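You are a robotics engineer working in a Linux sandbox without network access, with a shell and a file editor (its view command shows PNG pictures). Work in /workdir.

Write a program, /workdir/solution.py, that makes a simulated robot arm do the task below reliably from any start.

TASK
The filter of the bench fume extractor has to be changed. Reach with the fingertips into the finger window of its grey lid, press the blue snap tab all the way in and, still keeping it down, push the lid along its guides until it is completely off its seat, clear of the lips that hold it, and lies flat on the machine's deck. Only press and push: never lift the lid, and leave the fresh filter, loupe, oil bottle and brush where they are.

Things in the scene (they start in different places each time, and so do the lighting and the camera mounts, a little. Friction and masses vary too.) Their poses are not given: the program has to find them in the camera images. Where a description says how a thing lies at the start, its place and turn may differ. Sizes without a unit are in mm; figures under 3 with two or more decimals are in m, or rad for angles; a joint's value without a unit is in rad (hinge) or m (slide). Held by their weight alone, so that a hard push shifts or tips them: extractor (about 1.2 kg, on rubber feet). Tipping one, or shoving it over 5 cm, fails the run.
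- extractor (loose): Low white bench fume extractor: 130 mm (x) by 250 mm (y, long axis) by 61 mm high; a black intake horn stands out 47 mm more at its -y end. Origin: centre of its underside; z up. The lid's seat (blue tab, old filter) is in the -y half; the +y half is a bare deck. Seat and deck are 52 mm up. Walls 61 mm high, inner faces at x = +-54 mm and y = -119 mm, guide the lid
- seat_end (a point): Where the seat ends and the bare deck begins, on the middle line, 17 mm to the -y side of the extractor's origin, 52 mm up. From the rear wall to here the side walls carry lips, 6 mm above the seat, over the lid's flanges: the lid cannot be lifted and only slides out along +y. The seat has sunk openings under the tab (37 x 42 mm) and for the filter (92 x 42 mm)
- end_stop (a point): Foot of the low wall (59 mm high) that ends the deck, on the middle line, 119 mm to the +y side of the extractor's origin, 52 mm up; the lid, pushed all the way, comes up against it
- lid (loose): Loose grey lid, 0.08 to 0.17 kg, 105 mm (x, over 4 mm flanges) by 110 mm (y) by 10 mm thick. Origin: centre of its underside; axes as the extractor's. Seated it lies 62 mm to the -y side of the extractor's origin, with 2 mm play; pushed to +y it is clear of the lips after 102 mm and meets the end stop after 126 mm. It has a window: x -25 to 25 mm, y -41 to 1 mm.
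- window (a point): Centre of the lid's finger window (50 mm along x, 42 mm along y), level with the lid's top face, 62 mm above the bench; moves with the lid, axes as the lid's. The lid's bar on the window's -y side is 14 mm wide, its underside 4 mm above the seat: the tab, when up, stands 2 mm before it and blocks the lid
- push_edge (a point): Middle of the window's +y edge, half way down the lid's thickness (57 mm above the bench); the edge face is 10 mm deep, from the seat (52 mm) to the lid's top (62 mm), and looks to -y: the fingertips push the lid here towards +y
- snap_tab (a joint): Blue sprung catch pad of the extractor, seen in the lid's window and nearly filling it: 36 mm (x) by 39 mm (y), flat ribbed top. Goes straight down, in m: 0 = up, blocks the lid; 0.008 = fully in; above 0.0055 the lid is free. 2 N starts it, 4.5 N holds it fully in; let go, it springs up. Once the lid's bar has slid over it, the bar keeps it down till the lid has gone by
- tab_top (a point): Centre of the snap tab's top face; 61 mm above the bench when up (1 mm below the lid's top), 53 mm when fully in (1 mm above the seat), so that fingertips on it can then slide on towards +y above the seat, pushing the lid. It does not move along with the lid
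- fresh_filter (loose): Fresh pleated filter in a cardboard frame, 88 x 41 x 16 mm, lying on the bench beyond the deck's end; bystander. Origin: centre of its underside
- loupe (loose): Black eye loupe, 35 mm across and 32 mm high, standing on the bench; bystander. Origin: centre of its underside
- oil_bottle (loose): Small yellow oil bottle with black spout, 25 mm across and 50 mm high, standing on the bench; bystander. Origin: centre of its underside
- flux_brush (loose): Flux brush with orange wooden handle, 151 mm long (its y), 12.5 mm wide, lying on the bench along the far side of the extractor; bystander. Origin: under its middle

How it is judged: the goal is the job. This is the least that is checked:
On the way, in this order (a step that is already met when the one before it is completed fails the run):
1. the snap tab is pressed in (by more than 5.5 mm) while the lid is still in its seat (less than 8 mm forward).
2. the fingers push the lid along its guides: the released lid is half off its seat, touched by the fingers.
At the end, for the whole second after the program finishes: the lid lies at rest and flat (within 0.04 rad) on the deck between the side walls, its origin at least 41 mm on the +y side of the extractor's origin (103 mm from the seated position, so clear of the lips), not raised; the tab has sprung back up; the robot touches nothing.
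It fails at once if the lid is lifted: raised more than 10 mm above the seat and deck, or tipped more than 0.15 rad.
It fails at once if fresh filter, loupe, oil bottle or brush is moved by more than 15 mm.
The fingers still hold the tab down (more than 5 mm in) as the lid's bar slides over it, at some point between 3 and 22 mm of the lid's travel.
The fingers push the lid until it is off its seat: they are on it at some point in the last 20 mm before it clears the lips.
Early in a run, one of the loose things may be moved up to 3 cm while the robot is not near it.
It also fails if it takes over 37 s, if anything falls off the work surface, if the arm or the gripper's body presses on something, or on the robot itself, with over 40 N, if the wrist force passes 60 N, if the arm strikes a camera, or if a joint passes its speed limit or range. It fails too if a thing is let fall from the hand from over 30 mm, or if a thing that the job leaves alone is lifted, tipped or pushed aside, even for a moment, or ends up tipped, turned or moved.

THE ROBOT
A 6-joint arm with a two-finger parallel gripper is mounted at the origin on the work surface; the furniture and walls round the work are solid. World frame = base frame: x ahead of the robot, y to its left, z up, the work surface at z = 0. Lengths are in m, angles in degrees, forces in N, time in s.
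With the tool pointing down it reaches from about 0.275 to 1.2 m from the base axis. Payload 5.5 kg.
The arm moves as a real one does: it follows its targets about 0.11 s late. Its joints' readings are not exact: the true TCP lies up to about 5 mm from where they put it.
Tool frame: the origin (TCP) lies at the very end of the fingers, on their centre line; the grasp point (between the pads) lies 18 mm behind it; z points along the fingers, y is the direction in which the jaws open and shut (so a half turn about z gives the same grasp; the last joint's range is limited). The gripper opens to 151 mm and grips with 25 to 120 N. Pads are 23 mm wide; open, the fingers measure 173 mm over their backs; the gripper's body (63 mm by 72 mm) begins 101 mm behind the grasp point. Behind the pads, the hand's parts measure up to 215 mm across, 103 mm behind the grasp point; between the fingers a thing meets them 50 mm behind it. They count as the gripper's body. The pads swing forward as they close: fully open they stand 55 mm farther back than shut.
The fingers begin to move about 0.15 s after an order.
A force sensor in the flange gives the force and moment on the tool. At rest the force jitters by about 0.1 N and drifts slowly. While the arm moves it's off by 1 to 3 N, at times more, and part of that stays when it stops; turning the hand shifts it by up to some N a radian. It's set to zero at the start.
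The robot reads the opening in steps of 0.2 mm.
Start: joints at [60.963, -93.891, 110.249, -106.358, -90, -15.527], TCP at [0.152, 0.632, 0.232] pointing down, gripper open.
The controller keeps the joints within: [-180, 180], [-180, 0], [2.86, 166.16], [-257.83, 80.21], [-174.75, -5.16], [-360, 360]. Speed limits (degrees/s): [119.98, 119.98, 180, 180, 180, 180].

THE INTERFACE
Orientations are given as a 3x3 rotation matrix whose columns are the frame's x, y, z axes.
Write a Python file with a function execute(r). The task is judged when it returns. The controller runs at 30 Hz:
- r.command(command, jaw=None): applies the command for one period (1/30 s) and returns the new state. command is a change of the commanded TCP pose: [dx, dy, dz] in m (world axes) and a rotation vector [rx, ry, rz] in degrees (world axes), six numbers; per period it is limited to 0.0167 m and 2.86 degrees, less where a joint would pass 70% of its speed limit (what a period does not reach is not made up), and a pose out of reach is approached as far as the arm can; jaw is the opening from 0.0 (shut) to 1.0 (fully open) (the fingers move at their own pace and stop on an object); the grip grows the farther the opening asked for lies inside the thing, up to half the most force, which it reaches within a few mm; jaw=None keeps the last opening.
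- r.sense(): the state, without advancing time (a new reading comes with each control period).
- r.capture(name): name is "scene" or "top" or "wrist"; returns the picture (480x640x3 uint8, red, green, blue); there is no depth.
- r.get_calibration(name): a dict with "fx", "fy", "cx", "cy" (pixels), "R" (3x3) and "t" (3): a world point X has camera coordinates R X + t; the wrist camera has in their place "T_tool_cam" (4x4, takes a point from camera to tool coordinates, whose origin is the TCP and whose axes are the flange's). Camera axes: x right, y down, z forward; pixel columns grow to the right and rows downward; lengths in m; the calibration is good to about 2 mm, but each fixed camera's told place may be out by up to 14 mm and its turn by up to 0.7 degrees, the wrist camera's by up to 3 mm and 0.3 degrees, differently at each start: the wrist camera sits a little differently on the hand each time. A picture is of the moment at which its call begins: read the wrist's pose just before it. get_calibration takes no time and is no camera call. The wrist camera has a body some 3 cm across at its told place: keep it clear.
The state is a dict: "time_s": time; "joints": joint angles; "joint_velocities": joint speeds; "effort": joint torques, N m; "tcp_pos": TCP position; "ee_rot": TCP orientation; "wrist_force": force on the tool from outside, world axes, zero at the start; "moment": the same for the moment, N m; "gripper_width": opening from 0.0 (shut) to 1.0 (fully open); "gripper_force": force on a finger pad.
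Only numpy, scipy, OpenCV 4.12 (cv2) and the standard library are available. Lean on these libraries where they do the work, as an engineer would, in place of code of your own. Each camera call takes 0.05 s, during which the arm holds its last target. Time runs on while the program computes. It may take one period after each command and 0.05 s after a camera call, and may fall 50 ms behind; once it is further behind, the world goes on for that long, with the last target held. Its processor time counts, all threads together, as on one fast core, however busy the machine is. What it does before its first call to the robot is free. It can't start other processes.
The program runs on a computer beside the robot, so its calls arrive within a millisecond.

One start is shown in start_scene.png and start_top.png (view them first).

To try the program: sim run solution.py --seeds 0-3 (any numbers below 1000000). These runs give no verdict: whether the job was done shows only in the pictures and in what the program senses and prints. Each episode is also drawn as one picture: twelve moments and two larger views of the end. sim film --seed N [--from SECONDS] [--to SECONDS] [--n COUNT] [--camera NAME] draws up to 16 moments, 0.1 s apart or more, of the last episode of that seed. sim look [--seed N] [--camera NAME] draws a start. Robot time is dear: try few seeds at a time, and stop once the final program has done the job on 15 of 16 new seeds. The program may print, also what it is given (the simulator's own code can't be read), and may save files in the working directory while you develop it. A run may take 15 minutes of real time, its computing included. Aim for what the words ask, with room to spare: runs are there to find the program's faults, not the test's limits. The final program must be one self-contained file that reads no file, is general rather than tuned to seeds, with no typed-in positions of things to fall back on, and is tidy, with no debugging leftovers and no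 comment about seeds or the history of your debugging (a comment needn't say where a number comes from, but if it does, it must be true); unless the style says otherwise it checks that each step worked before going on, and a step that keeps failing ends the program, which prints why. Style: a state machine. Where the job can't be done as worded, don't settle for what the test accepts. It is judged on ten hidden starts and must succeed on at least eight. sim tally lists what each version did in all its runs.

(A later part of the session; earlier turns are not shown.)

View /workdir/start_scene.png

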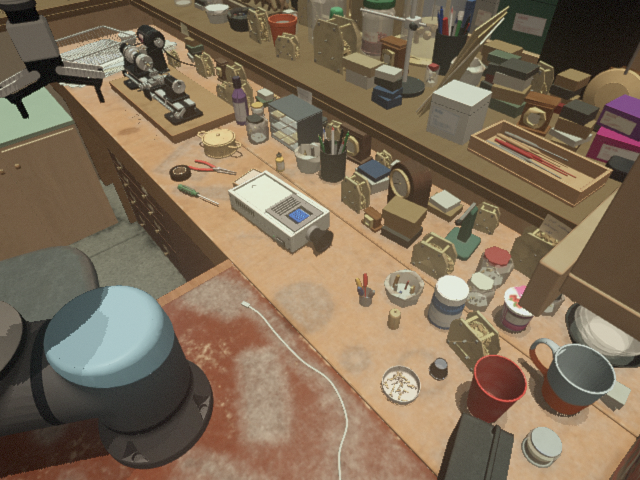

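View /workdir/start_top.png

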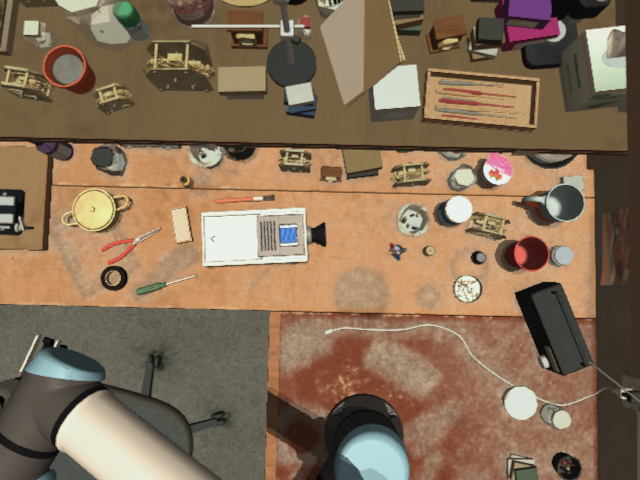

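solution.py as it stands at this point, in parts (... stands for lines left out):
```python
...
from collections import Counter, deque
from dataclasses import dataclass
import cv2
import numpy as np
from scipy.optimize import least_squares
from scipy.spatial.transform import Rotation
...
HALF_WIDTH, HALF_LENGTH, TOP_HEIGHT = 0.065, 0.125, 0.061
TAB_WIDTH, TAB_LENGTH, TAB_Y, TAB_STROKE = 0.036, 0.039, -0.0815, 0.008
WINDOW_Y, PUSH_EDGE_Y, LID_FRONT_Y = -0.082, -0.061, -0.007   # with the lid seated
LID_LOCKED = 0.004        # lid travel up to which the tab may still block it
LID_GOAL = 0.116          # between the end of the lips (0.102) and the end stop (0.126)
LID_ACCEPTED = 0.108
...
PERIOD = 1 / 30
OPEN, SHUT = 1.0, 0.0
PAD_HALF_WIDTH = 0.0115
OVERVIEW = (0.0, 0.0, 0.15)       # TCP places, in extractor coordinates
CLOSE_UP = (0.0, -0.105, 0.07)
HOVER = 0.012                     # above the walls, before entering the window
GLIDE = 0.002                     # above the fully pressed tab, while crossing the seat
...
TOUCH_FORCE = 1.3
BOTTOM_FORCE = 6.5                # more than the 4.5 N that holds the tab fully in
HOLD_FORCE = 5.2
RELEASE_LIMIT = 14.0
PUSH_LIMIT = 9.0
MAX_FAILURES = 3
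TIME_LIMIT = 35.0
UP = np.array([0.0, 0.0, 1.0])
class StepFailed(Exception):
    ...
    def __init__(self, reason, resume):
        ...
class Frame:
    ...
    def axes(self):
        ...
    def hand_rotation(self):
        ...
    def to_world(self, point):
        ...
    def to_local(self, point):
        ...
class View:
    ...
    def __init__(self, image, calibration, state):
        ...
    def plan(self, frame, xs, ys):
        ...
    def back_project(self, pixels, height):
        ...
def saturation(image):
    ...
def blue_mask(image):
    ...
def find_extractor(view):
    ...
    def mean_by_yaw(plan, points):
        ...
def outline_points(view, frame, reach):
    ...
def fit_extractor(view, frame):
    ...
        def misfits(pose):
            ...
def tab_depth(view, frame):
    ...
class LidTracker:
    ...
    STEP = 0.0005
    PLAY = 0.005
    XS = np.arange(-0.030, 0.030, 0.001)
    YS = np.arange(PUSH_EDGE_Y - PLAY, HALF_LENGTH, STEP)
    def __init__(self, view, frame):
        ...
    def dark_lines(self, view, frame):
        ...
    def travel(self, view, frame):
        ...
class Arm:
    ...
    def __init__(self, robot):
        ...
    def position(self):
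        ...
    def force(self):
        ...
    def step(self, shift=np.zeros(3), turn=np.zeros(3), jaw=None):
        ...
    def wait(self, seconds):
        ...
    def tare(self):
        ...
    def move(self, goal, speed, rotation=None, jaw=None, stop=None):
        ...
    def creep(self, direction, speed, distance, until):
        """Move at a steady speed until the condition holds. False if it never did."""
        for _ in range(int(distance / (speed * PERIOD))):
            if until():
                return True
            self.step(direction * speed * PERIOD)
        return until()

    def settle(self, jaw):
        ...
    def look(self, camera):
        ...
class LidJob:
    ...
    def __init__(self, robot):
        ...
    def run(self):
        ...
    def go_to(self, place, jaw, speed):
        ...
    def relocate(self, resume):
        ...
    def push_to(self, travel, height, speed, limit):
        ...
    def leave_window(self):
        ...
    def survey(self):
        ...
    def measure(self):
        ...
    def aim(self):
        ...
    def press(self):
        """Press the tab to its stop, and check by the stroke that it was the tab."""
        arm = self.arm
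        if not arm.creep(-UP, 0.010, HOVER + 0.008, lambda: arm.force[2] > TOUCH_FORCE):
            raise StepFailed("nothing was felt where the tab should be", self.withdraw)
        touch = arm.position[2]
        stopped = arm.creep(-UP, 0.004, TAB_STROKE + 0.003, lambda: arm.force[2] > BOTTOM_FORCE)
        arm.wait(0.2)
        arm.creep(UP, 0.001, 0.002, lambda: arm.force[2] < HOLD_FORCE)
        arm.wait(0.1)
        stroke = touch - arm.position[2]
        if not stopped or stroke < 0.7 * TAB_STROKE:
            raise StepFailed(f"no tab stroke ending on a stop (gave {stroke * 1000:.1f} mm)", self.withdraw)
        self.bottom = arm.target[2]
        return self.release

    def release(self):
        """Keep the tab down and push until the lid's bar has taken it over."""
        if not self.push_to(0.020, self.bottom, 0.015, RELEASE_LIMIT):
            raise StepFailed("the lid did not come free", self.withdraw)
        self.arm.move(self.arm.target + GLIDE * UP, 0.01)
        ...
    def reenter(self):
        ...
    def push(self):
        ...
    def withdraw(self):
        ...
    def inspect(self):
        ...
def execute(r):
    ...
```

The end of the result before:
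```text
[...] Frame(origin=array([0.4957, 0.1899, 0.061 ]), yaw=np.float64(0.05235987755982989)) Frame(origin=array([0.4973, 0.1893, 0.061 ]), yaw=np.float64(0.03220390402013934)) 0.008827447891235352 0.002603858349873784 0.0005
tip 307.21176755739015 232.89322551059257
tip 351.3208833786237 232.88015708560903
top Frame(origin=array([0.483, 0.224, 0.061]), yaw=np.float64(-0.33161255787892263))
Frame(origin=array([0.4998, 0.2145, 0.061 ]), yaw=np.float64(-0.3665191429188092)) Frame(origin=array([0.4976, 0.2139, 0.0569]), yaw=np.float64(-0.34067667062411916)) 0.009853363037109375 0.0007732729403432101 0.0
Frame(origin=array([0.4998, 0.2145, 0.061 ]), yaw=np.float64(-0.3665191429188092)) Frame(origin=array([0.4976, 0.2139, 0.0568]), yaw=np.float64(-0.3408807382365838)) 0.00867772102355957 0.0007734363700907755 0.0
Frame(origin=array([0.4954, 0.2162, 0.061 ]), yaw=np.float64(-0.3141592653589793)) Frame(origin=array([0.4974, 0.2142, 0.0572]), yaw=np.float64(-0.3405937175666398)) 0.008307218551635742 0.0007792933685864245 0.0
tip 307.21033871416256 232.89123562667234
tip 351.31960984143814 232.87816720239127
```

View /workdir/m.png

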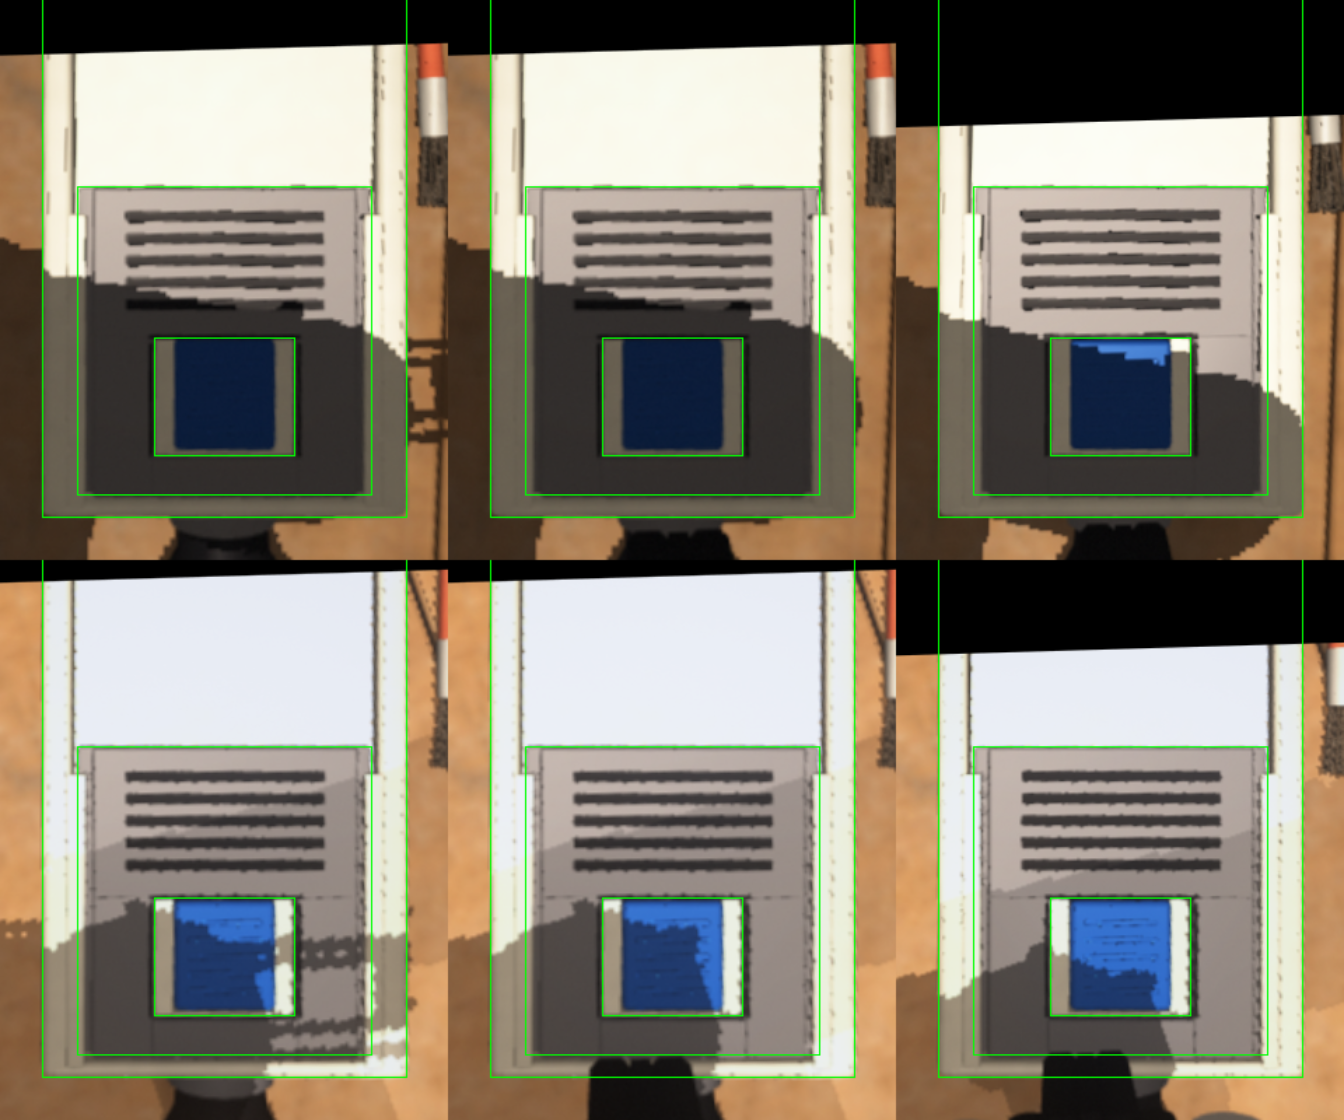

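```bash
cd /workdir; cat > tail.txt <<'E'


_execute = execute
def execute(r):
    import pickle, time
    log, views = [], []
    cur = ["-"]
    job = LidJob(r)
    arm = job.arm
    step, look = arm.step, arm.look
    def step2(*a, **k):
        step(*a, **k)
        f = job.frame
        if f is not None:
            log.append((cur[0], arm.state["time_s"], *(f.to_local(arm.position)*1000), *(f.to_local(arm.target)*1000), *((arm.state["wrist_force"]-arm.bias) @ f.axes)))
    def look2(c):
        v = look(c); views.append((cur[0], c, v.image, v.centre, v.projection)); return v
    arm.step, arm.look = step2, look2
    def wrap(n):
        fn = getattr(job, n)
        def g():
            cur[0] = n; k = len(log)
            try:
                return fn()
            finally:
                L = np.array([l[1:] for l in log[k:]] or [[0]*10])
                print(f"{n:9s} t={L[-1,0]:.1f} pos={L[-1,1:4].round(1)} F={L[-1,7:].round(1)} maxF={np.abs(L[:,7:]).max(0).round(1)}", (job.frame.origin*1000).round(1), round(np.degrees(job.frame.yaw),2))
        g.__name__ = n
        setattr(job, n, g)
    for n in "survey measure aim press release reenter push withdraw inspect".split(): wrap(n)
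    job.run()
    v = look("wrist"); print("tab depth", tab_depth(v, job.frame))
    pickle.dump((log, views), open("/workdir/d/run_%d.pkl" % time.time(), "wb"))
E
cat > plot.py <<'E'
import pickle,glob,sys,numpy as np
log,views=pickle.load(open(sorted(glob.glob('d/run_*'))[int(sys.argv[1])],'rb'))
k=int(sys.argv[2])
for i,l in enumerate(log):
    if l[0] in('press','release','push','reenter','withdraw') and i%k==0: print(l[0],' '.join('%7.2f'%x for x in l[1:]))
E
cat solution.py tail.txt > dbg.py; sim run dbg.py --seeds 3; python3 plot.py -1 2
```

```text
seed 3: ran (18.68 s)
  peaks (forces smoothed over 0.04 s; joint_speed as a share of its limit): {'wrist_N': 18.47, 'joint_speed': 0.36}
  printed:
    survey    t=0.0 pos=[0 0 0] F=[0 0 0] maxF=[0 0 0] [494.1 182.2  61. ] 2.0
    measure   t=2.5 pos=[  0.  -0. 150.] F=[-0.5  0.2 -0.4] maxF=[1.4 3.  2.1] [497.8 189.2  62.2] 1.83
    aim       t=5.2 pos=[  0. -82.  12.] F=[-0.6  0.2 -0.2] maxF=[1.9 1.2 1.2] [497.3 189.6  61.3] 1.79
    press     t=9.3 pos=[  0.1 -82.   -7. ] F=[-2.   0.1  4.1] maxF=[ 8.   0.9 16.7] [497.3 189.6  61.3] 1.79
    release   t=11.6 pos=[  0.4 -52.9  -5.4] F=[ 0.1 -4.7  3.2] maxF=[2.2 5.5 4.4] [497.3 189.6  61.3] 1.79
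    push      t=15.1 pos=[ 0.1 43.5 -5.1] F=[-0.  -0.9  0.4] maxF=[1.1 4.5 3.1] [497.3 189.6  61.3] 1.79
    withdraw  t=16.0 pos=[ 0.2 38.5 31.3] F=[-0.3 -0.6 -0.2] maxF=[1.  1.1 1.4] [497.3 189.6  61.3] 1.79
    Done: the lid has gone 116 mm and the tab is up
    inspect   t=17.3 pos=[1.0e-01 0.0e+00 1.5e+02] F=[ 0.4  0.1 -0.6] maxF=[1.5 1.  1.4] [497.8 189.   61.7] 1.81
    tab depth 0.0014283852542891658
seed 3 drawn, picture: /workdir/pics/film_4_3.png
1 run
press    5.32    0.02  -82.00   11.96   -0.00  -82.00   11.33   -0.00   -0.18    0.43
press    5.38    0.05  -82.01   11.61   -0.00  -82.00   10.67    0.31   -0.16    0.19
press    5.45    0.04  -82.01   11.02   -0.00  -82.00   10.00    0.38   -0.10    0.30
press    5.52    0.02  -82.00   10.36   -0.00  -82.00    9.33    0.18    0.19   -0.06
press    5.58    0.00  -82.00    9.69   -0.00  -82.00    8.67    0.36    0.04    0.04
press    5.65    0.00  -82.00    9.02   -0.00  -82.00    8.00    0.51    0.06    0.15
press    5.72    0.01  -82.00    8.36   -0.00  -82.00    7.33    0.28    0.23    0.49
press    5.78    0.00  -82.00    7.68   -0.00  -82.00    6.67    0.44   -0.29    0.09
press    5.85    0.01  -82.01    7.02   -0.00  -82.00    6.00    0.24   -0.02    0.01
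press    5.92    0.00  -82.00    6.36   -0.00  -82.00    5.33   -0.21    0.10   -0.18
press    5.98    0.01  -82.01    5.69   -0.00  -82.00    4.67    0.07    0.20    0.24
press    6.05    0.01  -82.00    5.02   -0.00  -82.00    4.00   -0.00    0.09    0.33
press    6.12   -0.00  -82.00    4.35   -0.00  -82.00    3.33    0.15    0.06    0.20
press    6.18    0.01  -82.00    3.69   -0.00  -82.00    2.67    0.37    0.04    0.35
press    6.25    0.01  -82.01    3.02   -0.00  -82.00    2.00   -0.07    0.00    0.42
press    6.32    0.00  -82.00    2.35   -0.00  -82.00    1.33    0.12    0.14    0.18
press    6.38    0.01  -82.00    1.69   -0.00  -82.00    0.67    0.33    0.14    0.09
press    6.45    0.00  -82.00    1.02   -0.00  -82.00   -0.00   -0.01   -0.07    0.60
press    6.52    0.06  -82.01    0.42   -0.00  -82.00   -0.67   -1.08    0.10    2.27
press    6.58    0.06  -82.01   -0.21   -0.00  -82.00   -0.93   -0.78    0.46    2.54
press    6.65    0.06  -82.01   -0.65   -0.00  -82.00   -1.20   -0.67    0.56    2.68
press    6.72    0.07  -82.01   -0.96   -0.00  -82.00   -1.47   -1.00    0.44    2.71
press    6.78    0.07  -82.01   -1.23   -0.00  -82.00   -1.73   -0.85    0.23    2.89
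press    6.85    0.07  -82.01   -1.49   -0.00  -82.00   -2.00   -1.28    0.28    2.69
press    6.92    0.07  -82.01   -1.76   -0.00  -82.00   -2.27   -0.96    0.26    2.83
press    6.98    0.07  -82.01   -2.03   -0.00  -82.00   -2.53   -1.21    0.44    2.93
press    7.05    0.08  -82.01   -2.29   -0.00  -82.00   -2.80   -1.17    0.22    3.19
press    7.12    0.08  -82.01   -2.55   -0.00  -82.00   -3.07   -1.19    0.18    3.03
press    7.18    0.08  -82.01   -2.81   -0.00  -82.00   -3.33   -1.22    0.20    3.09
press    7.25    0.08  -82.01   -3.08   -0.00  -82.00   -3.60   -1.01    0.05    3.16
press    7.32    0.08  -82.01   -3.34   -0.00  -82.00   -3.87   -1.51    0.16    3.16
press    7.38    0.09  -82.01   -3.60   -0.00  -82.00   -4.13   -1.53    0.14    3.33
press    7.45    0.09  -82.01   -3.87   -0.00  -82.00   -4.40   -1.58    0.26    3.48
press    7.52    0.08  -82.01   -4.14   -0.00  -82.00   -4.67   -1.37    0.13    3.17
press    7.58    0.08  -82.01   -4.40   -0.00  -82.00   -4.93   -1.40   -0.09    3.55
press    7.65    0.09  -82.01   -4.66   -0.00  -82.00   -5.20   -1.47   -0.03    3.74
press    7.72    0.09  -82.01   -4.92   -0.00  -82.00   -5.47   -1.64   -0.01    3.77
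press    7.78    0.09  -82.01   -5.19   -0.00  -82.00   -5.73   -1.57    0.07    3.79
press    7.85    0.09  -82.01   -5.46   -0.00  -82.00   -6.00   -1.55    0.06    3.92
press    7.92    0.10  -82.01   -5.72   -0.00  -82.00   -6.27   -1.73    0.11    3.99
press    7.98    0.10  -82.01   -5.98   -0.00  -82.00   -6.53   -1.82    0.25    4.05
press    8.05    0.10  -82.01   -6.24   -0.00  -82.00   -6.80   -1.63    0.14    4.28
press    8.12    0.10  -82.02   -6.51   -0.00  -82.00   -7.07   -1.75   -0.10    4.36
press    8.18    0.10  -82.01   -6.77   -0.00  -82.00   -7.33   -1.78   -0.17    4.29
press    8.25    0.11  -82.01   -7.03   -0.00  -82.00   -7.60   -1.88    0.32    4.19
press    8.32    0.17  -82.03   -7.22   -0.00  -82.00   -7.87   -4.49    0.28   10.37
press    8.38    0.25  -82.04   -7.31   -0.00  -82.00   -7.87   -7.04    0.63   15.45
press    8.45    0.28  -82.04   -7.34   -0.00  -82.00   -7.87   -7.92    0.79   16.50
press    8.52    0.28  -82.04   -7.34   -0.00  -82.00   -7.87   -7.96    0.81   16.68
press    8.58    0.28  -82.04   -7.33   -0.00  -82.00   -7.80   -7.97    0.80   16.47
press    8.65    0.27  -82.04   -7.31   -0.00  -82.00   -7.73   -7.44    0.67   15.43
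press    8.72    0.25  -82.03   -7.29   -0.00  -82.00   -7.67   -7.06    0.80   13.95
press    8.78    0.24  -82.03   -7.25   -0.00  -82.00   -7.60   -6.13    0.75   12.74
press    8.85    0.22  -82.03   -7.23   -0.00  -82.00   -7.53   -5.38    0.44   11.26
press    8.92    0.20  -82.03   -7.20   -0.00  -82.00   -7.47   -4.83    0.54    9.96
press    8.98    0.18  -82.03   -7.18   -0.00  -82.00   -7.40   -3.98    0.40    8.71
press    9.05    0.16  -82.02   -7.15   -0.00  -82.00   -7.33   -3.59    0.62    7.27
press    9.12    0.14  -82.02   -7.13   -0.00  -82.00   -7.27   -2.79    0.28    6.04
press    9.18    0.12  -82.02   -7.09   -0.00  -82.00   -7.20   -2.34    0.21    4.85
press    9.25    0.10  -82.01   -7.07   -0.00  -82.00   -7.17   -2.04    0.26    4.21
press    9.32    0.10  -82.01   -7.03   -0.00  -82.00   -7.17   -1.95    0.14    4.13
release    9.38    0.10  -82.01   -7.02   -0.00  -81.90   -7.17   -1.84    0.17    4.08
release    9.45    0.11  -81.98   -7.01   -0.00  -81.62   -7.17   -1.95   -0.84    4.33
release    9.52    0.11  -81.89   -7.00   -0.00  -81.17   -7.17   -2.11   -2.75    4.12
release    9.58    0.16  -81.69   -6.96   -0.00  -80.57   -7.17   -1.44   -3.94    4.27
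release    9.65    0.26  -81.24   -6.90   -0.00  -79.81   -7.17   -0.93   -4.27    4.01
release    9.72    0.34  -80.59   -6.85   -0.00  -78.93   -7.17   -0.37   -4.44    4.26
release    9.78    0.40  -79.80   -6.81   -0.00  -77.93   -7.17   -0.24   -4.30    4.16
release    9.85    0.44  -78.87   -6.79   -0.00  -76.83   -7.17    0.04   -4.51    4.14
release    9.92    0.46  -77.82   -6.78   -0.00  -75.63   -7.17    0.06   -4.43    4.19
release    9.98    0.47  -76.68   -6.77   -0.00  -74.35   -7.17    0.09   -4.78    3.84
release   10.05    0.47  -75.44   -6.77   -0.00  -73.01   -7.17    0.12   -4.11    3.73
release   10.12    0.47  -74.14   -6.77   -0.00  -71.62   -7.17   -0.10   -4.31    3.85
release   10.18    0.48  -72.77   -6.77   -0.00  -70.18   -7.17    0.11   -4.50    3.98
release   10.25    0.47  -71.39   -6.77   -0.00  -68.72   -7.17    0.10   -5.36    3.70
release   10.32    0.47  -69.95   -6.77   -0.00  -67.25   -7.17   -0.14   -5.25    3.90
release   10.38    0.47  -68.49   -6.78   -0.00  -65.78   -7.17   -0.15   -4.64    3.80
release   10.45    0.47  -67.02   -6.77   -0.00  -64.32   -7.17   -0.49   -4.83    3.91
release   10.52    0.48  -65.55   -6.77   -0.00  -62.88   -7.17   -0.24   -4.79    4.25
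release   10.58    0.47  -64.10   -6.77   -0.00  -61.49   -7.17    0.33   -4.63    3.93
release   10.65    0.48  -62.69   -6.77   -0.00  -60.15   -7.17   -0.35   -4.82    3.41
release   10.72    0.47  -61.32   -6.78   -0.00  -58.87   -7.17    0.40   -5.04    3.61
release   10.78    0.47  -60.01   -6.78   -0.00  -57.67   -7.17   -0.16   -4.70    3.90
release   10.85    0.47  -58.77   -6.78   -0.00  -56.57   -7.17    0.31   -4.60    4.03
release   10.92    0.47  -57.62   -6.78   -0.00  -55.57   -7.17   -0.16   -5.06    4.32
release   10.98    0.47  -56.56   -6.78   -0.00  -54.69   -7.17    0.21   -4.90    4.04
release   11.05    0.47  -55.63   -6.78   -0.00  -53.93   -7.17    0.02   -4.79    4.30
release   11.12    0.47  -54.80   -6.78   -0.00  -53.33   -7.17    0.41   -4.74    3.97
release   11.18    0.46  -54.12   -6.79   -0.00  -52.88   -7.17    0.33   -4.41    4.16
release   11.25    0.47  -53.58   -6.78   -0.00  -52.60   -7.17   -0.20   -4.63    4.09
release   11.32    0.47  -53.22   -6.77   -0.00  -52.50   -7.17   -0.31   -4.94    3.79
release   11.38    0.48  -53.03   -6.76   -0.00  -52.50   -6.91   -0.00   -4.64    3.88
release   11.45    0.45  -52.97   -6.64   -0.00  -52.50   -6.33    0.22   -4.91    3.27
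release   11.52    0.40  -52.94   -6.24   -0.00  -52.50   -5.69    0.32   -4.58    2.97
release   11.58    0.41  -52.93   -5.68   -0.00  -52.50   -5.24   -0.18   -4.44    3.25
push   11.65    0.41  -52.91   -5.18   -0.00  -52.47   -5.17    0.11   -4.54    3.09
push   11.72    0.45  -52.88   -4.91   -0.00  -52.22   -5.17    0.23   -4.09    2.82
push   11.78    0.43  -52.71   -4.85   -0.00  -51.75   -5.17   -0.05   -4.32    2.74
push   11.85    0.41  -52.34   -4.84   -0.00  -51.04   -5.17    0.26   -4.21    2.66
push   11.92    0.40  -51.75   -4.85   -0.00  -50.13   -5.17    0.51   -4.09    3.01
push   11.98    0.39  -50.95   -4.85   -0.00  -49.01   -5.17    0.43   -3.90    2.94
push   12.05    0.39  -49.94   -4.85   -0.00  -47.70   -5.17   -0.01   -4.01    3.06
push   12.12    0.35  -48.54   -4.88   -0.00  -46.20   -5.17    0.43   -0.24    2.58
push   12.18    0.22  -47.10   -4.99   -0.00  -44.53   -5.17   -0.05   -1.91    1.52
push   12.25    0.18  -45.52   -5.02   -0.00  -42.71   -5.17    0.16   -1.88    1.72
push   12.32    0.17  -43.78   -5.03   -0.00  -40.73   -5.17    0.01   -1.66    1.33
push   12.38    0.18  -41.88   -5.02   -0.00  -38.61   -5.17    0.07   -1.50    1.62
push   12.45    0.18  -39.84   -5.03   -0.00  -36.36   -5.17    0.32   -1.83    1.25
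push   12.52    0.18  -37.66   -5.03   -0.00  -33.99   -5.17    0.10   -1.92    1.47
push   12.58    0.18  -35.35   -5.03   -0.00  -31.51   -5.17    0.34   -1.51    0.99
push   12.65    0.18  -32.93   -5.02   -0.00  -28.93   -5.17    0.13   -2.11    1.48
push   12.72    0.18  -30.40   -5.02   -0.00  -26.27   -5.17    0.10   -1.10    1.58
push   12.78    0.17  -27.79   -5.03   -0.00  -23.52   -5.17   -0.10   -1.54    1.59
push   12.85    0.18  -25.08   -5.03   -0.00  -20.71   -5.17    0.06   -1.86    1.16
push   12.92    0.18  -22.32   -5.03   -0.00  -17.84   -5.17    1.08   -1.51    1.24
push   12.98    0.18  -19.48   -5.03   -0.00  -14.93   -5.17    0.53   -1.57    1.35
push   13.05    0.18  -16.59   -5.03   -0.00  -11.97   -5.17    0.51   -0.60    0.08
push   13.12    0.08  -13.59   -5.11   -0.00   -8.99   -5.17   -0.19   -1.10    0.39
push   13.18    0.07  -10.62   -5.11   -0.00   -6.00   -5.17    0.14   -0.79    0.30
push   13.25    0.08   -7.64   -5.11   -0.00   -3.00   -5.17   -0.24   -1.14    0.28
push   13.32    0.07   -4.64   -5.11   -0.00   -0.01   -5.17   -0.34   -1.29    0.97
push   13.38    0.07   -1.64   -5.11   -0.00    2.97   -5.17    0.49   -1.27    0.86
push   13.45    0.07    1.34   -5.11   -0.00    5.93   -5.17    0.12   -0.88    0.57
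push   13.52    0.07    4.31   -5.11   -0.00    8.84   -5.17    0.16   -1.02   -0.01
push   13.58    0.07    7.24   -5.11   -0.00   11.71   -5.17   -0.15   -0.94   -0.64
push   13.65    0.07   10.14   -5.11   -0.00   14.52   -5.17    0.65   -0.68    0.28
push   13.72    0.07   12.97   -5.12   -0.00   17.27   -5.17   -0.31   -1.09    0.28
push   13.78    0.07   15.75   -5.12   -0.00   19.93   -5.17   -0.15   -1.32    1.26
push   13.85    0.06   18.46   -5.12   -0.00   22.51   -5.17    0.04   -1.44    0.20
push   13.92    0.07   21.08   -5.12   -0.00   24.99   -5.17    0.25   -0.64    0.37
push   13.98    0.06   23.61   -5.12   -0.00   27.36   -5.17   -0.37   -0.58    0.52
push   14.05    0.06   26.04   -5.12   -0.00   29.61   -5.17   -0.73   -0.31    0.82
push   14.12    0.06   28.35   -5.12   -0.00   31.73   -5.17   -0.39   -0.46    0.40
push   14.18    0.06   30.54   -5.12   -0.00   33.71   -5.17   -0.04   -0.66    0.58
push   14.25    0.06   32.59   -5.12   -0.00   35.53   -5.17   -0.06   -0.65    0.14
push   14.32    0.07   34.49   -5.12   -0.00   37.20   -5.17    0.20   -0.78    0.51
push   14.38    0.06   36.24   -5.12    0.00   38.70   -5.17    0.22   -0.78    0.65
push   14.45    0.07   37.83   -5.11    0.00   40.01   -5.17   -0.03   -0.56    0.25
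push   14.52    0.06   39.23   -5.12   -0.00   41.13   -5.17   -0.17   -0.47    0.58
push   14.58    0.06   40.45   -5.12   -0.00   42.04   -5.17   -0.09   -0.85    0.57
push   14.65    0.06   41.47   -5.12   -0.00   42.75   -5.17   -0.12   -1.01    0.35
push   14.72    0.06   42.29   -5.12   -0.00   43.22   -5.17   -0.35   -0.44    0.51
push   14.78    0.06   42.89   -5.12   -0.00   43.47   -5.17   -0.10   -0.87    0.26
push   14.85    0.06   43.25   -5.12   -0.00   43.50   -5.17   -0.18   -0.89    0.57
push   14.92    0.05   43.40   -5.12   -0.00   43.50   -5.17   -0.11   -1.02    0.33
push   14.98    0.05   43.45   -5.12   -0.00   43.50   -5.17    0.01   -0.87    0.47
push   15.05    0.06   43.46   -5.11   -0.00   43.50   -5.17   -0.08   -1.10    0.38
push   15.12    0.06   43.46   -5.12   -0.00   43.50   -5.17   -0.01   -0.92    0.36
withdraw   15.18    0.07   43.41   -5.12   -0.00   42.87   -5.17    0.08   -0.39    0.06
withdraw   15.25    0.04   43.05   -5.14   -0.00   41.41   -5.17   -0.19    0.20   -0.08
withdraw   15.32    0.01   42.04   -5.16   -0.00   39.80   -5.17   -0.23    0.27   -0.25
withdraw   15.38    0.00   40.62   -5.17   -0.00   38.67   -5.17    0.50    0.09   -0.06
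withdraw   15.45   -0.00   39.37   -5.17   -0.00   38.50   -4.81   -0.02   -0.34   -0.13
withdraw   15.52   -0.11   38.72   -4.93   -0.00   38.50   -2.20    0.53   -0.08   -0.94
withdraw   15.58   -0.20   38.52   -3.34   -0.00   38.50    2.38   -0.03    0.53   -1.37
withdraw   15.65   -0.24   38.47    0.15   -0.00   38.50    8.28    1.04    0.37   -0.54
withdraw   15.72   -0.19   38.47    5.26   -0.00   38.50   14.83    0.71   -0.32   -0.97
withdraw   15.78   -0.11   38.48   11.38   -0.00   38.50   21.39    0.41   -0.20   -0.77
withdraw   15.85   -0.01   38.49   17.87   -0.00   38.50   27.29   -0.32    0.02   -1.20
withdraw   15.92    0.07   38.50   24.05   -0.00   38.50   31.87    0.05   -0.13   -0.43
withdraw   15.98    0.17   38.51   29.28   -0.00   38.50   34.48    0.59   -1.06   -0.02
```

View /workdir/pics/film_4_3.png

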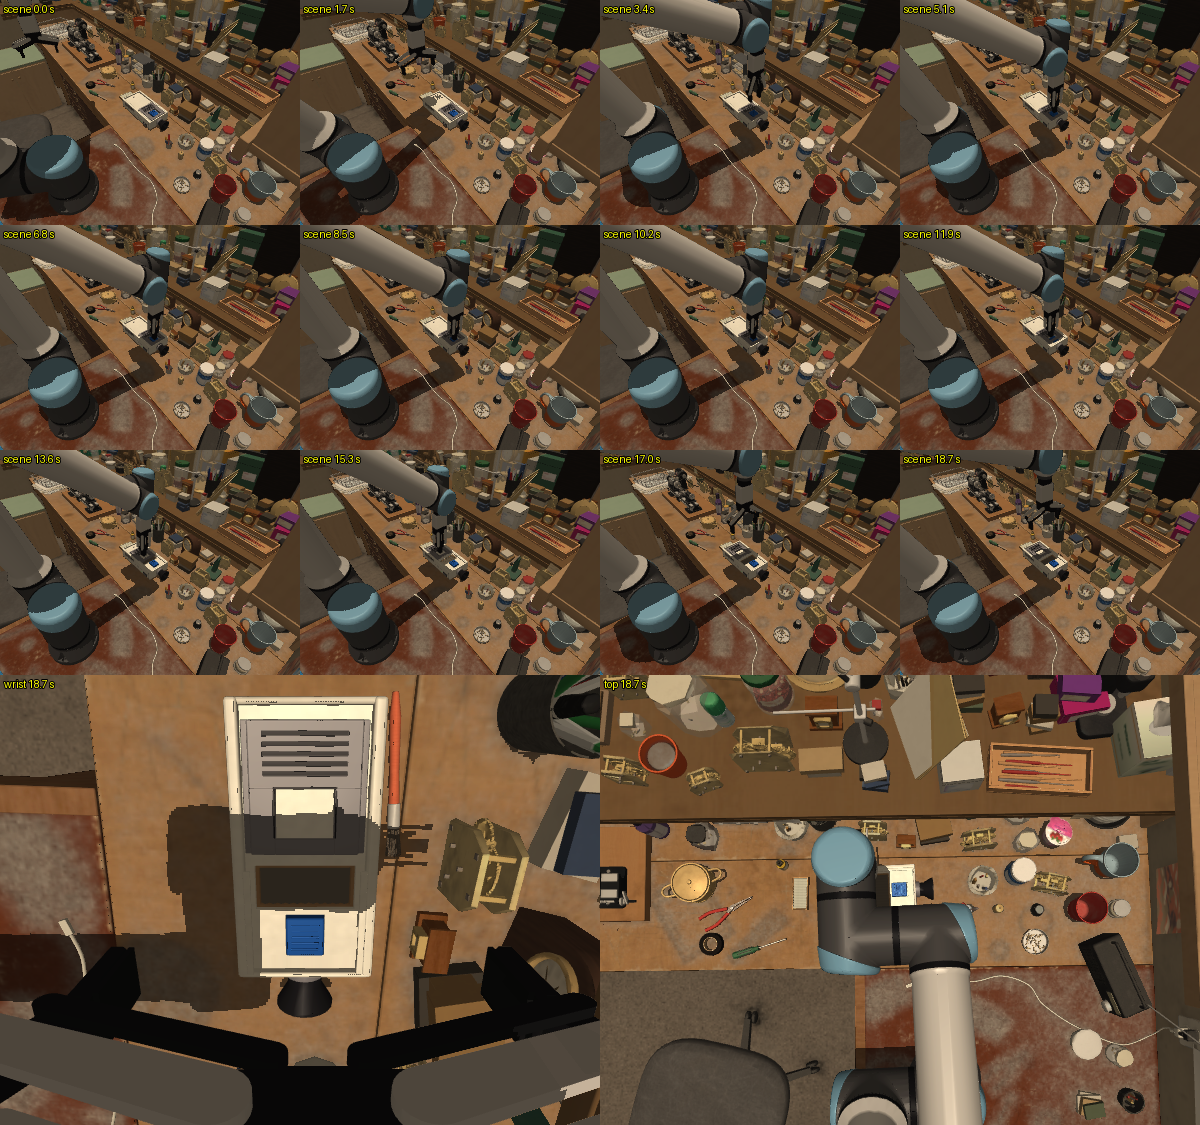

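```bash
cd /workdir; python3 - <<'E'
s=open('solution.py').read()
a=s.index('        if not arm.creep(-UP, 0.010'); b=s.index('        self.bottom = arm.target[2]')
s=s[:a]+'''        touch = arm.position[2]
        while arm.force[2] < BOTTOM_FORCE:
            if arm.target[2] < self.frame.origin[2] - TAB_STROKE - 0.006:
                raise StepFailed("no stop was felt where the tab should be", self.withdraw)
            if arm.force[2] < TOUCH_FORCE:
                touch, speed = arm.position[2], 0.007
            else:
                speed = 0.004 if touch - arm.target[2] < TAB_STROKE - 0.001 else 0.001
            arm.step(-UP * speed * PERIOD)
        arm.wait(0.2)
        arm.creep(UP, 0.0006, 0.0012, lambda: arm.force[2] < HOLD_FORCE)
        arm.wait(0.1)
        stroke = touch - arm.position[2]
        if stroke < 0.7 * TAB_STROKE:
            raise StepFailed(f"the fingers went in by only {stroke * 1000:.1f} mm", self.withdraw)
'''+s[b:]
s=s.replace('''until the condition holds. False if it never did."""
        for _ in range(int(distance / (speed * PERIOD))):
            if until():
                return True
            self.step(direction * speed * PERIOD)
        return until()
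''','''until the condition holds, but no farther than `distance`."""
        for _ in range(int(distance / (speed * PERIOD))):
            if until():
                break
            self.step(direction * speed * PERIOD)
''')
open('solution.py','w').write(s)
E
cat solution.py tail.txt > dbg.py; sim run dbg.py --seeds 0-2;  sim run dbg.py --seeds 4-6
```

```text
seed 0: ran (19.78 s)
  peaks (forces smoothed over 0.04 s; joint_speed as a share of its limit): {'wrist_N': 9.72, 'joint_speed': 0.35}
  printed:
    survey    t=0.0 pos=[0 0 0] F=[0 0 0] maxF=[0 0 0] [478.7 240.1  61. ] -22.0
    measure   t=2.4 pos=[  0.  -0. 150.] F=[0.8 0.2 0.1] maxF=[2.7 2.  1.8] [474.6 232.3  61.8] -22.39
    aim       t=5.2 pos=[ -0. -82.  12.] F=[ 1.1  0.1 -0. ] maxF=[2.  2.3 1.2] [474.3 232.5  61.2] -22.41
    press     t=10.4 pos=[  0.1 -82.   -6.9] F=[-1.6 -1.2  4.7] maxF=[3.6 2.3 9.1] [474.3 232.5  61.2] -22.41
    release   t=12.7 pos=[  0.2 -52.7  -5.5] F=[-0.  -4.3  3.2] maxF=[1.6 5.2 5. ] [474.3 232.5  61.2] -22.41
    push      t=16.2 pos=[ 0.  43.5 -5. ] F=[-0.2 -0.4  0.4] maxF=[0.9 4.3 3.7] [474.3 232.5  61.2] -22.41
    withdraw  t=17.1 pos=[ 0.2 38.6 31.5] F=[0.  0.4 1.1] maxF=[1.  0.7 1.3] [474.3 232.5  61.2] -22.41
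    Done: the lid has gone 114 mm and the tab is up
    inspect   t=18.4 pos=[1.000e-01 0.000e+00 1.501e+02] F=[ 0.3  0.3 -0.2] maxF=[1.5 1.4 2. ] [474.6 232.5  61.8] -22.39
    tab depth 0.0009540534589303839
seed 1: ran (19.97 s)
  peaks (forces smoothed over 0.04 s; joint_speed as a share of its limit): {'wrist_N': 9.82, 'joint_speed': 0.4}
  printed:
    survey    t=0.0 pos=[0 0 0] F=[0 0 0] maxF=[0 0 0] [402.3 169.8  61. ] 18.0
    measure   t=3.0 pos=[ -0.  -0. 150.] F=[2.8 2.4 0.1] maxF=[4.  4.3 2.1] [415.  144.6  60. ] 17.75
    aim       t=5.8 pos=[  0. -82.  12.] F=[2.6 1.8 0.4] maxF=[4.2 3.  2. ] [413.6 145.8  59.6] 17.79
    press     t=10.6 pos=[  0.1 -82.   -5.3] F=[-1.6  1.5  4.1] maxF=[3.9 2.8 8.8] [413.6 145.8  59.6] 17.79
    release   t=12.9 pos=[  0.4 -53.1  -3.5] F=[ 0.8 -4.2  3.1] maxF=[2.3 5.4 4.4] [413.6 145.8  59.6] 17.79
    push      t=16.4 pos=[ 0.1 43.4 -3.4] F=[-0.  -0.8  0.5] maxF=[0.8 4.5 3.4] [413.6 145.8  59.6] 17.79
    withdraw  t=17.3 pos=[ 0.2 38.4 33. ] F=[-0.2 -0.2 -0.8] maxF=[0.7 0.8 1.6] [413.6 145.8  59.6] 17.79
    Done: the lid has gone 116 mm and the tab is up
    inspect   t=18.6 pos=[ 1.0e-01 -0.0e+00  1.5e+02] F=[-0.1  0.2 -0.5] maxF=[1.2 1.4 1.8] [415.  144.6  59.9] 17.77
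    tab depth 0.0014216488679961383
seed 2: ran (19.85 s)
  peaks (forces smoothed over 0.04 s; joint_speed as a share of its limit): {'wrist_N': 9.59, 'joint_speed': 0.38}
  printed:
    survey    t=0.0 pos=[0 0 0] F=[0 0 0] maxF=[0 0 0] [494.1 130.1  61. ] -19.0
    measure   t=2.7 pos=[ -0.  -0. 150.] F=[-0.1 -0.4 -0. ] maxF=[1.8 1.8 2.6] [486.6 118.5  60.2] -19.39
    aim       t=5.5 pos=[  0. -82.  12.] F=[-0.  -0.7  0.3] maxF=[1.  1.6 1.7] [486.1 118.9  59.5] -19.48
    press     t=10.5 pos=[  0.1 -82.   -5.2] F=[-1.8 -0.3  3.9] maxF=[4.1 0.7 8.6] [486.1 118.9  59.5] -19.48
    release   t=12.8 pos=[  0.3 -52.8  -3.7] F=[ 0.2 -4.4  3.1] maxF=[1.8 5.9 4.8] [486.1 118.9  59.5] -19.48
    push      t=16.3 pos=[ 0.  43.5 -3.4] F=[-0.  -0.6  0.5] maxF=[0.7 4.7 3.6] [486.1 118.9  59.5] -19.48
    withdraw  t=17.2 pos=[ 0.2 38.6 33.1] F=[-0.2  0.5  0.1] maxF=[0.8 1.4 1.6] [486.1 118.9  59.5] -19.48
    Done: the lid has gone 114 mm and the tab is up
    inspect   t=18.4 pos=[1.000e-01 0.000e+00 1.501e+02] F=[-0.   0.5 -0.5] maxF=[0.9 1.4 2.3] [486.7 118.7  60.1] -19.35
    tab depth 0.0004760628238619914
seed 0 drawn, picture: /workdir/pics/film_7_0.png
seed 1 drawn, picture: /workdir/pics/film_7_1.png
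seed 2 drawn, picture: /workdir/pics/film_7_2.png
3 run
seed 4: ran (19.25 s)
  peaks (forces smoothed over 0.04 s; joint_speed as a share of its limit): {'wrist_N': 10.03, 'joint_speed': 0.35}
  printed:
    survey    t=0.0 pos=[0 0 0] F=[0 0 0] maxF=[0 0 0] [483. 224.  61.] -19.0
    measure   t=2.4 pos=[  0.  -0. 150.] F=[-0.7  0.6  0. ] maxF=[2.2 2.2 3. ] [497.9 213.8  57.5] -19.52
    aim       t=5.2 pos=[  0. -82.  12.] F=[-0.1  0.5 -0. ] maxF=[1.2 2.7 1.2] [497.1 214.2  57. ] -19.48
    press     t=9.9 pos=[  0.1 -82.   -2.7] F=[-1.5 -0.9  4.2] maxF=[4.1 1.8 9.2] [497.1 214.2  57. ] -19.48
    release   t=12.2 pos=[  0.3 -52.8  -1.3] F=[-0.1 -4.2  3.2] maxF=[1.9 5.2 4.7] [497.1 214.2  57. ] -19.48
    push      t=15.7 pos=[ 0.  43.5 -0.8] F=[-0.1 -0.8  0.5] maxF=[1.  4.2 3.5] [497.1 214.2  57. ] -19.48
    withdraw  t=16.6 pos=[ 0.2 38.6 35.6] F=[ 0.8 -0.5 -0.1] maxF=[0.9 1.3 1.4] [497.1 214.2  57. ] -19.48
    Done: the lid has gone 118 mm and the tab is up
    inspect   t=17.9 pos=[1.000e-01 0.000e+00 1.501e+02] F=[-0.1  0.2 -0.3] maxF=[1.2 1.1 1.2] [497.7 213.5  57.3] -19.53
    tab depth 0.0009522060116114475
seed 5: ran (19.25 s)
  peaks (forces smoothed over 0.04 s; joint_speed as a share of its limit): {'wrist_N': 9.46, 'joint_speed': 0.36}
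  printed:
    survey    t=0.0 pos=[0 0 0] F=[0 0 0] maxF=[0 0 0] [487.5 199.9  61. ] -12.0
    measure   t=2.5 pos=[ -0.  -0. 150.] F=[ 0.  -0.2  0.1] maxF=[2.6 1.8 2.3] [492.5 196.5  58.4] -11.01
    aim       t=5.2 pos=[  0. -82.  12.] F=[-0.1 -0.2  0.2] maxF=[1.3 1.  1.9] [492.  196.8  58.3] -11.04
    press     t=9.9 pos=[  0.1 -82.   -4. ] F=[-1.7 -0.2  4.5] maxF=[3.9 0.7 9. ] [492.  196.8  58.3] -11.04
    release   t=12.2 pos=[  0.3 -52.8  -2.5] F=[ 0.6 -4.3  3.3] maxF=[1.7 5.6 4.6] [492.  196.8  58.3] -11.04
    push      t=15.7 pos=[ 0.1 43.5 -2.1] F=[ 0.2 -0.8  0.5] maxF=[0.8 4.9 3.1] [492.  196.8  58.3] -11.04
    withdraw  t=16.6 pos=[ 0.2 38.6 34.3] F=[ 0.1  0.  -0. ] maxF=[0.8 0.9 1.5] [492.  196.8  58.3] -11.04
    Done: the lid has gone 119 mm and the tab is up
    inspect   t=17.9 pos=[1.0e-01 0.0e+00 1.5e+02] F=[ 0.2 -0.2 -0.6] maxF=[1.4 1.  1.7] [492.4 196.4  58.2] -11.0
    tab depth 0.0014321359794835428
seed 6: ran (20.18 s)
  peaks (forces smoothed over 0.04 s; joint_speed as a share of its limit): {'wrist_N': 10.42, 'joint_speed': 0.42}
  printed:
    survey    t=0.0 pos=[0 0 0] F=[0 0 0] maxF=[0 0 0] [433.  104.8  61. ] -6.0
    measure   t=2.7 pos=[ -0.  -0. 150.] F=[-0.7  0.5  0. ] maxF=[2.  2.3 2.2] [438.3 103.7  62.2] -6.95
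    aim       t=5.4 pos=[ -0. -82.  12.] F=[-1.1 -0.1  0.3] maxF=[1.7 1.8 1.4] [437.5 104.3  61.7] -7.0
    press     t=10.8 pos=[  0.1 -82.   -7.4] F=[-1.8  0.8  4.5] maxF=[4.4 1.4 9.6] [437.5 104.3  61.7] -7.0
    release   t=13.1 pos=[  0.4 -52.9  -5.7] F=[ 0.7 -4.6  2.8] maxF=[2.3 5.2 4.7] [437.5 104.3  61.7] -7.0
    push      t=16.6 pos=[ 0.  43.5 -5.5] F=[ 0.3 -0.6  0.4] maxF=[0.8 4.4 3.2] [437.5 104.3  61.7] -7.0
    withdraw  t=17.5 pos=[ 0.2 38.5 31. ] F=[0.6 0.4 0.1] maxF=[1.  0.9 1.2] [437.5 104.3  61.7] -7.0
    Done: the lid has gone 116 mm and the tab is up
    inspect   t=18.8 pos=[1.0e-01 0.0e+00 1.5e+02] F=[ 0.4  0.3 -0.3] maxF=[1.3 1.  2.2] [438.2 103.6  62.1] -6.95
    tab depth 0.0009508541941446433
seed 4 drawn, picture: /workdir/pics/film_10_4.png
seed 5 drawn, picture: /workdir/pics/film_10_5.png
seed 6 drawn, picture: /workdir/pics/film_10_6.png
3 run
```

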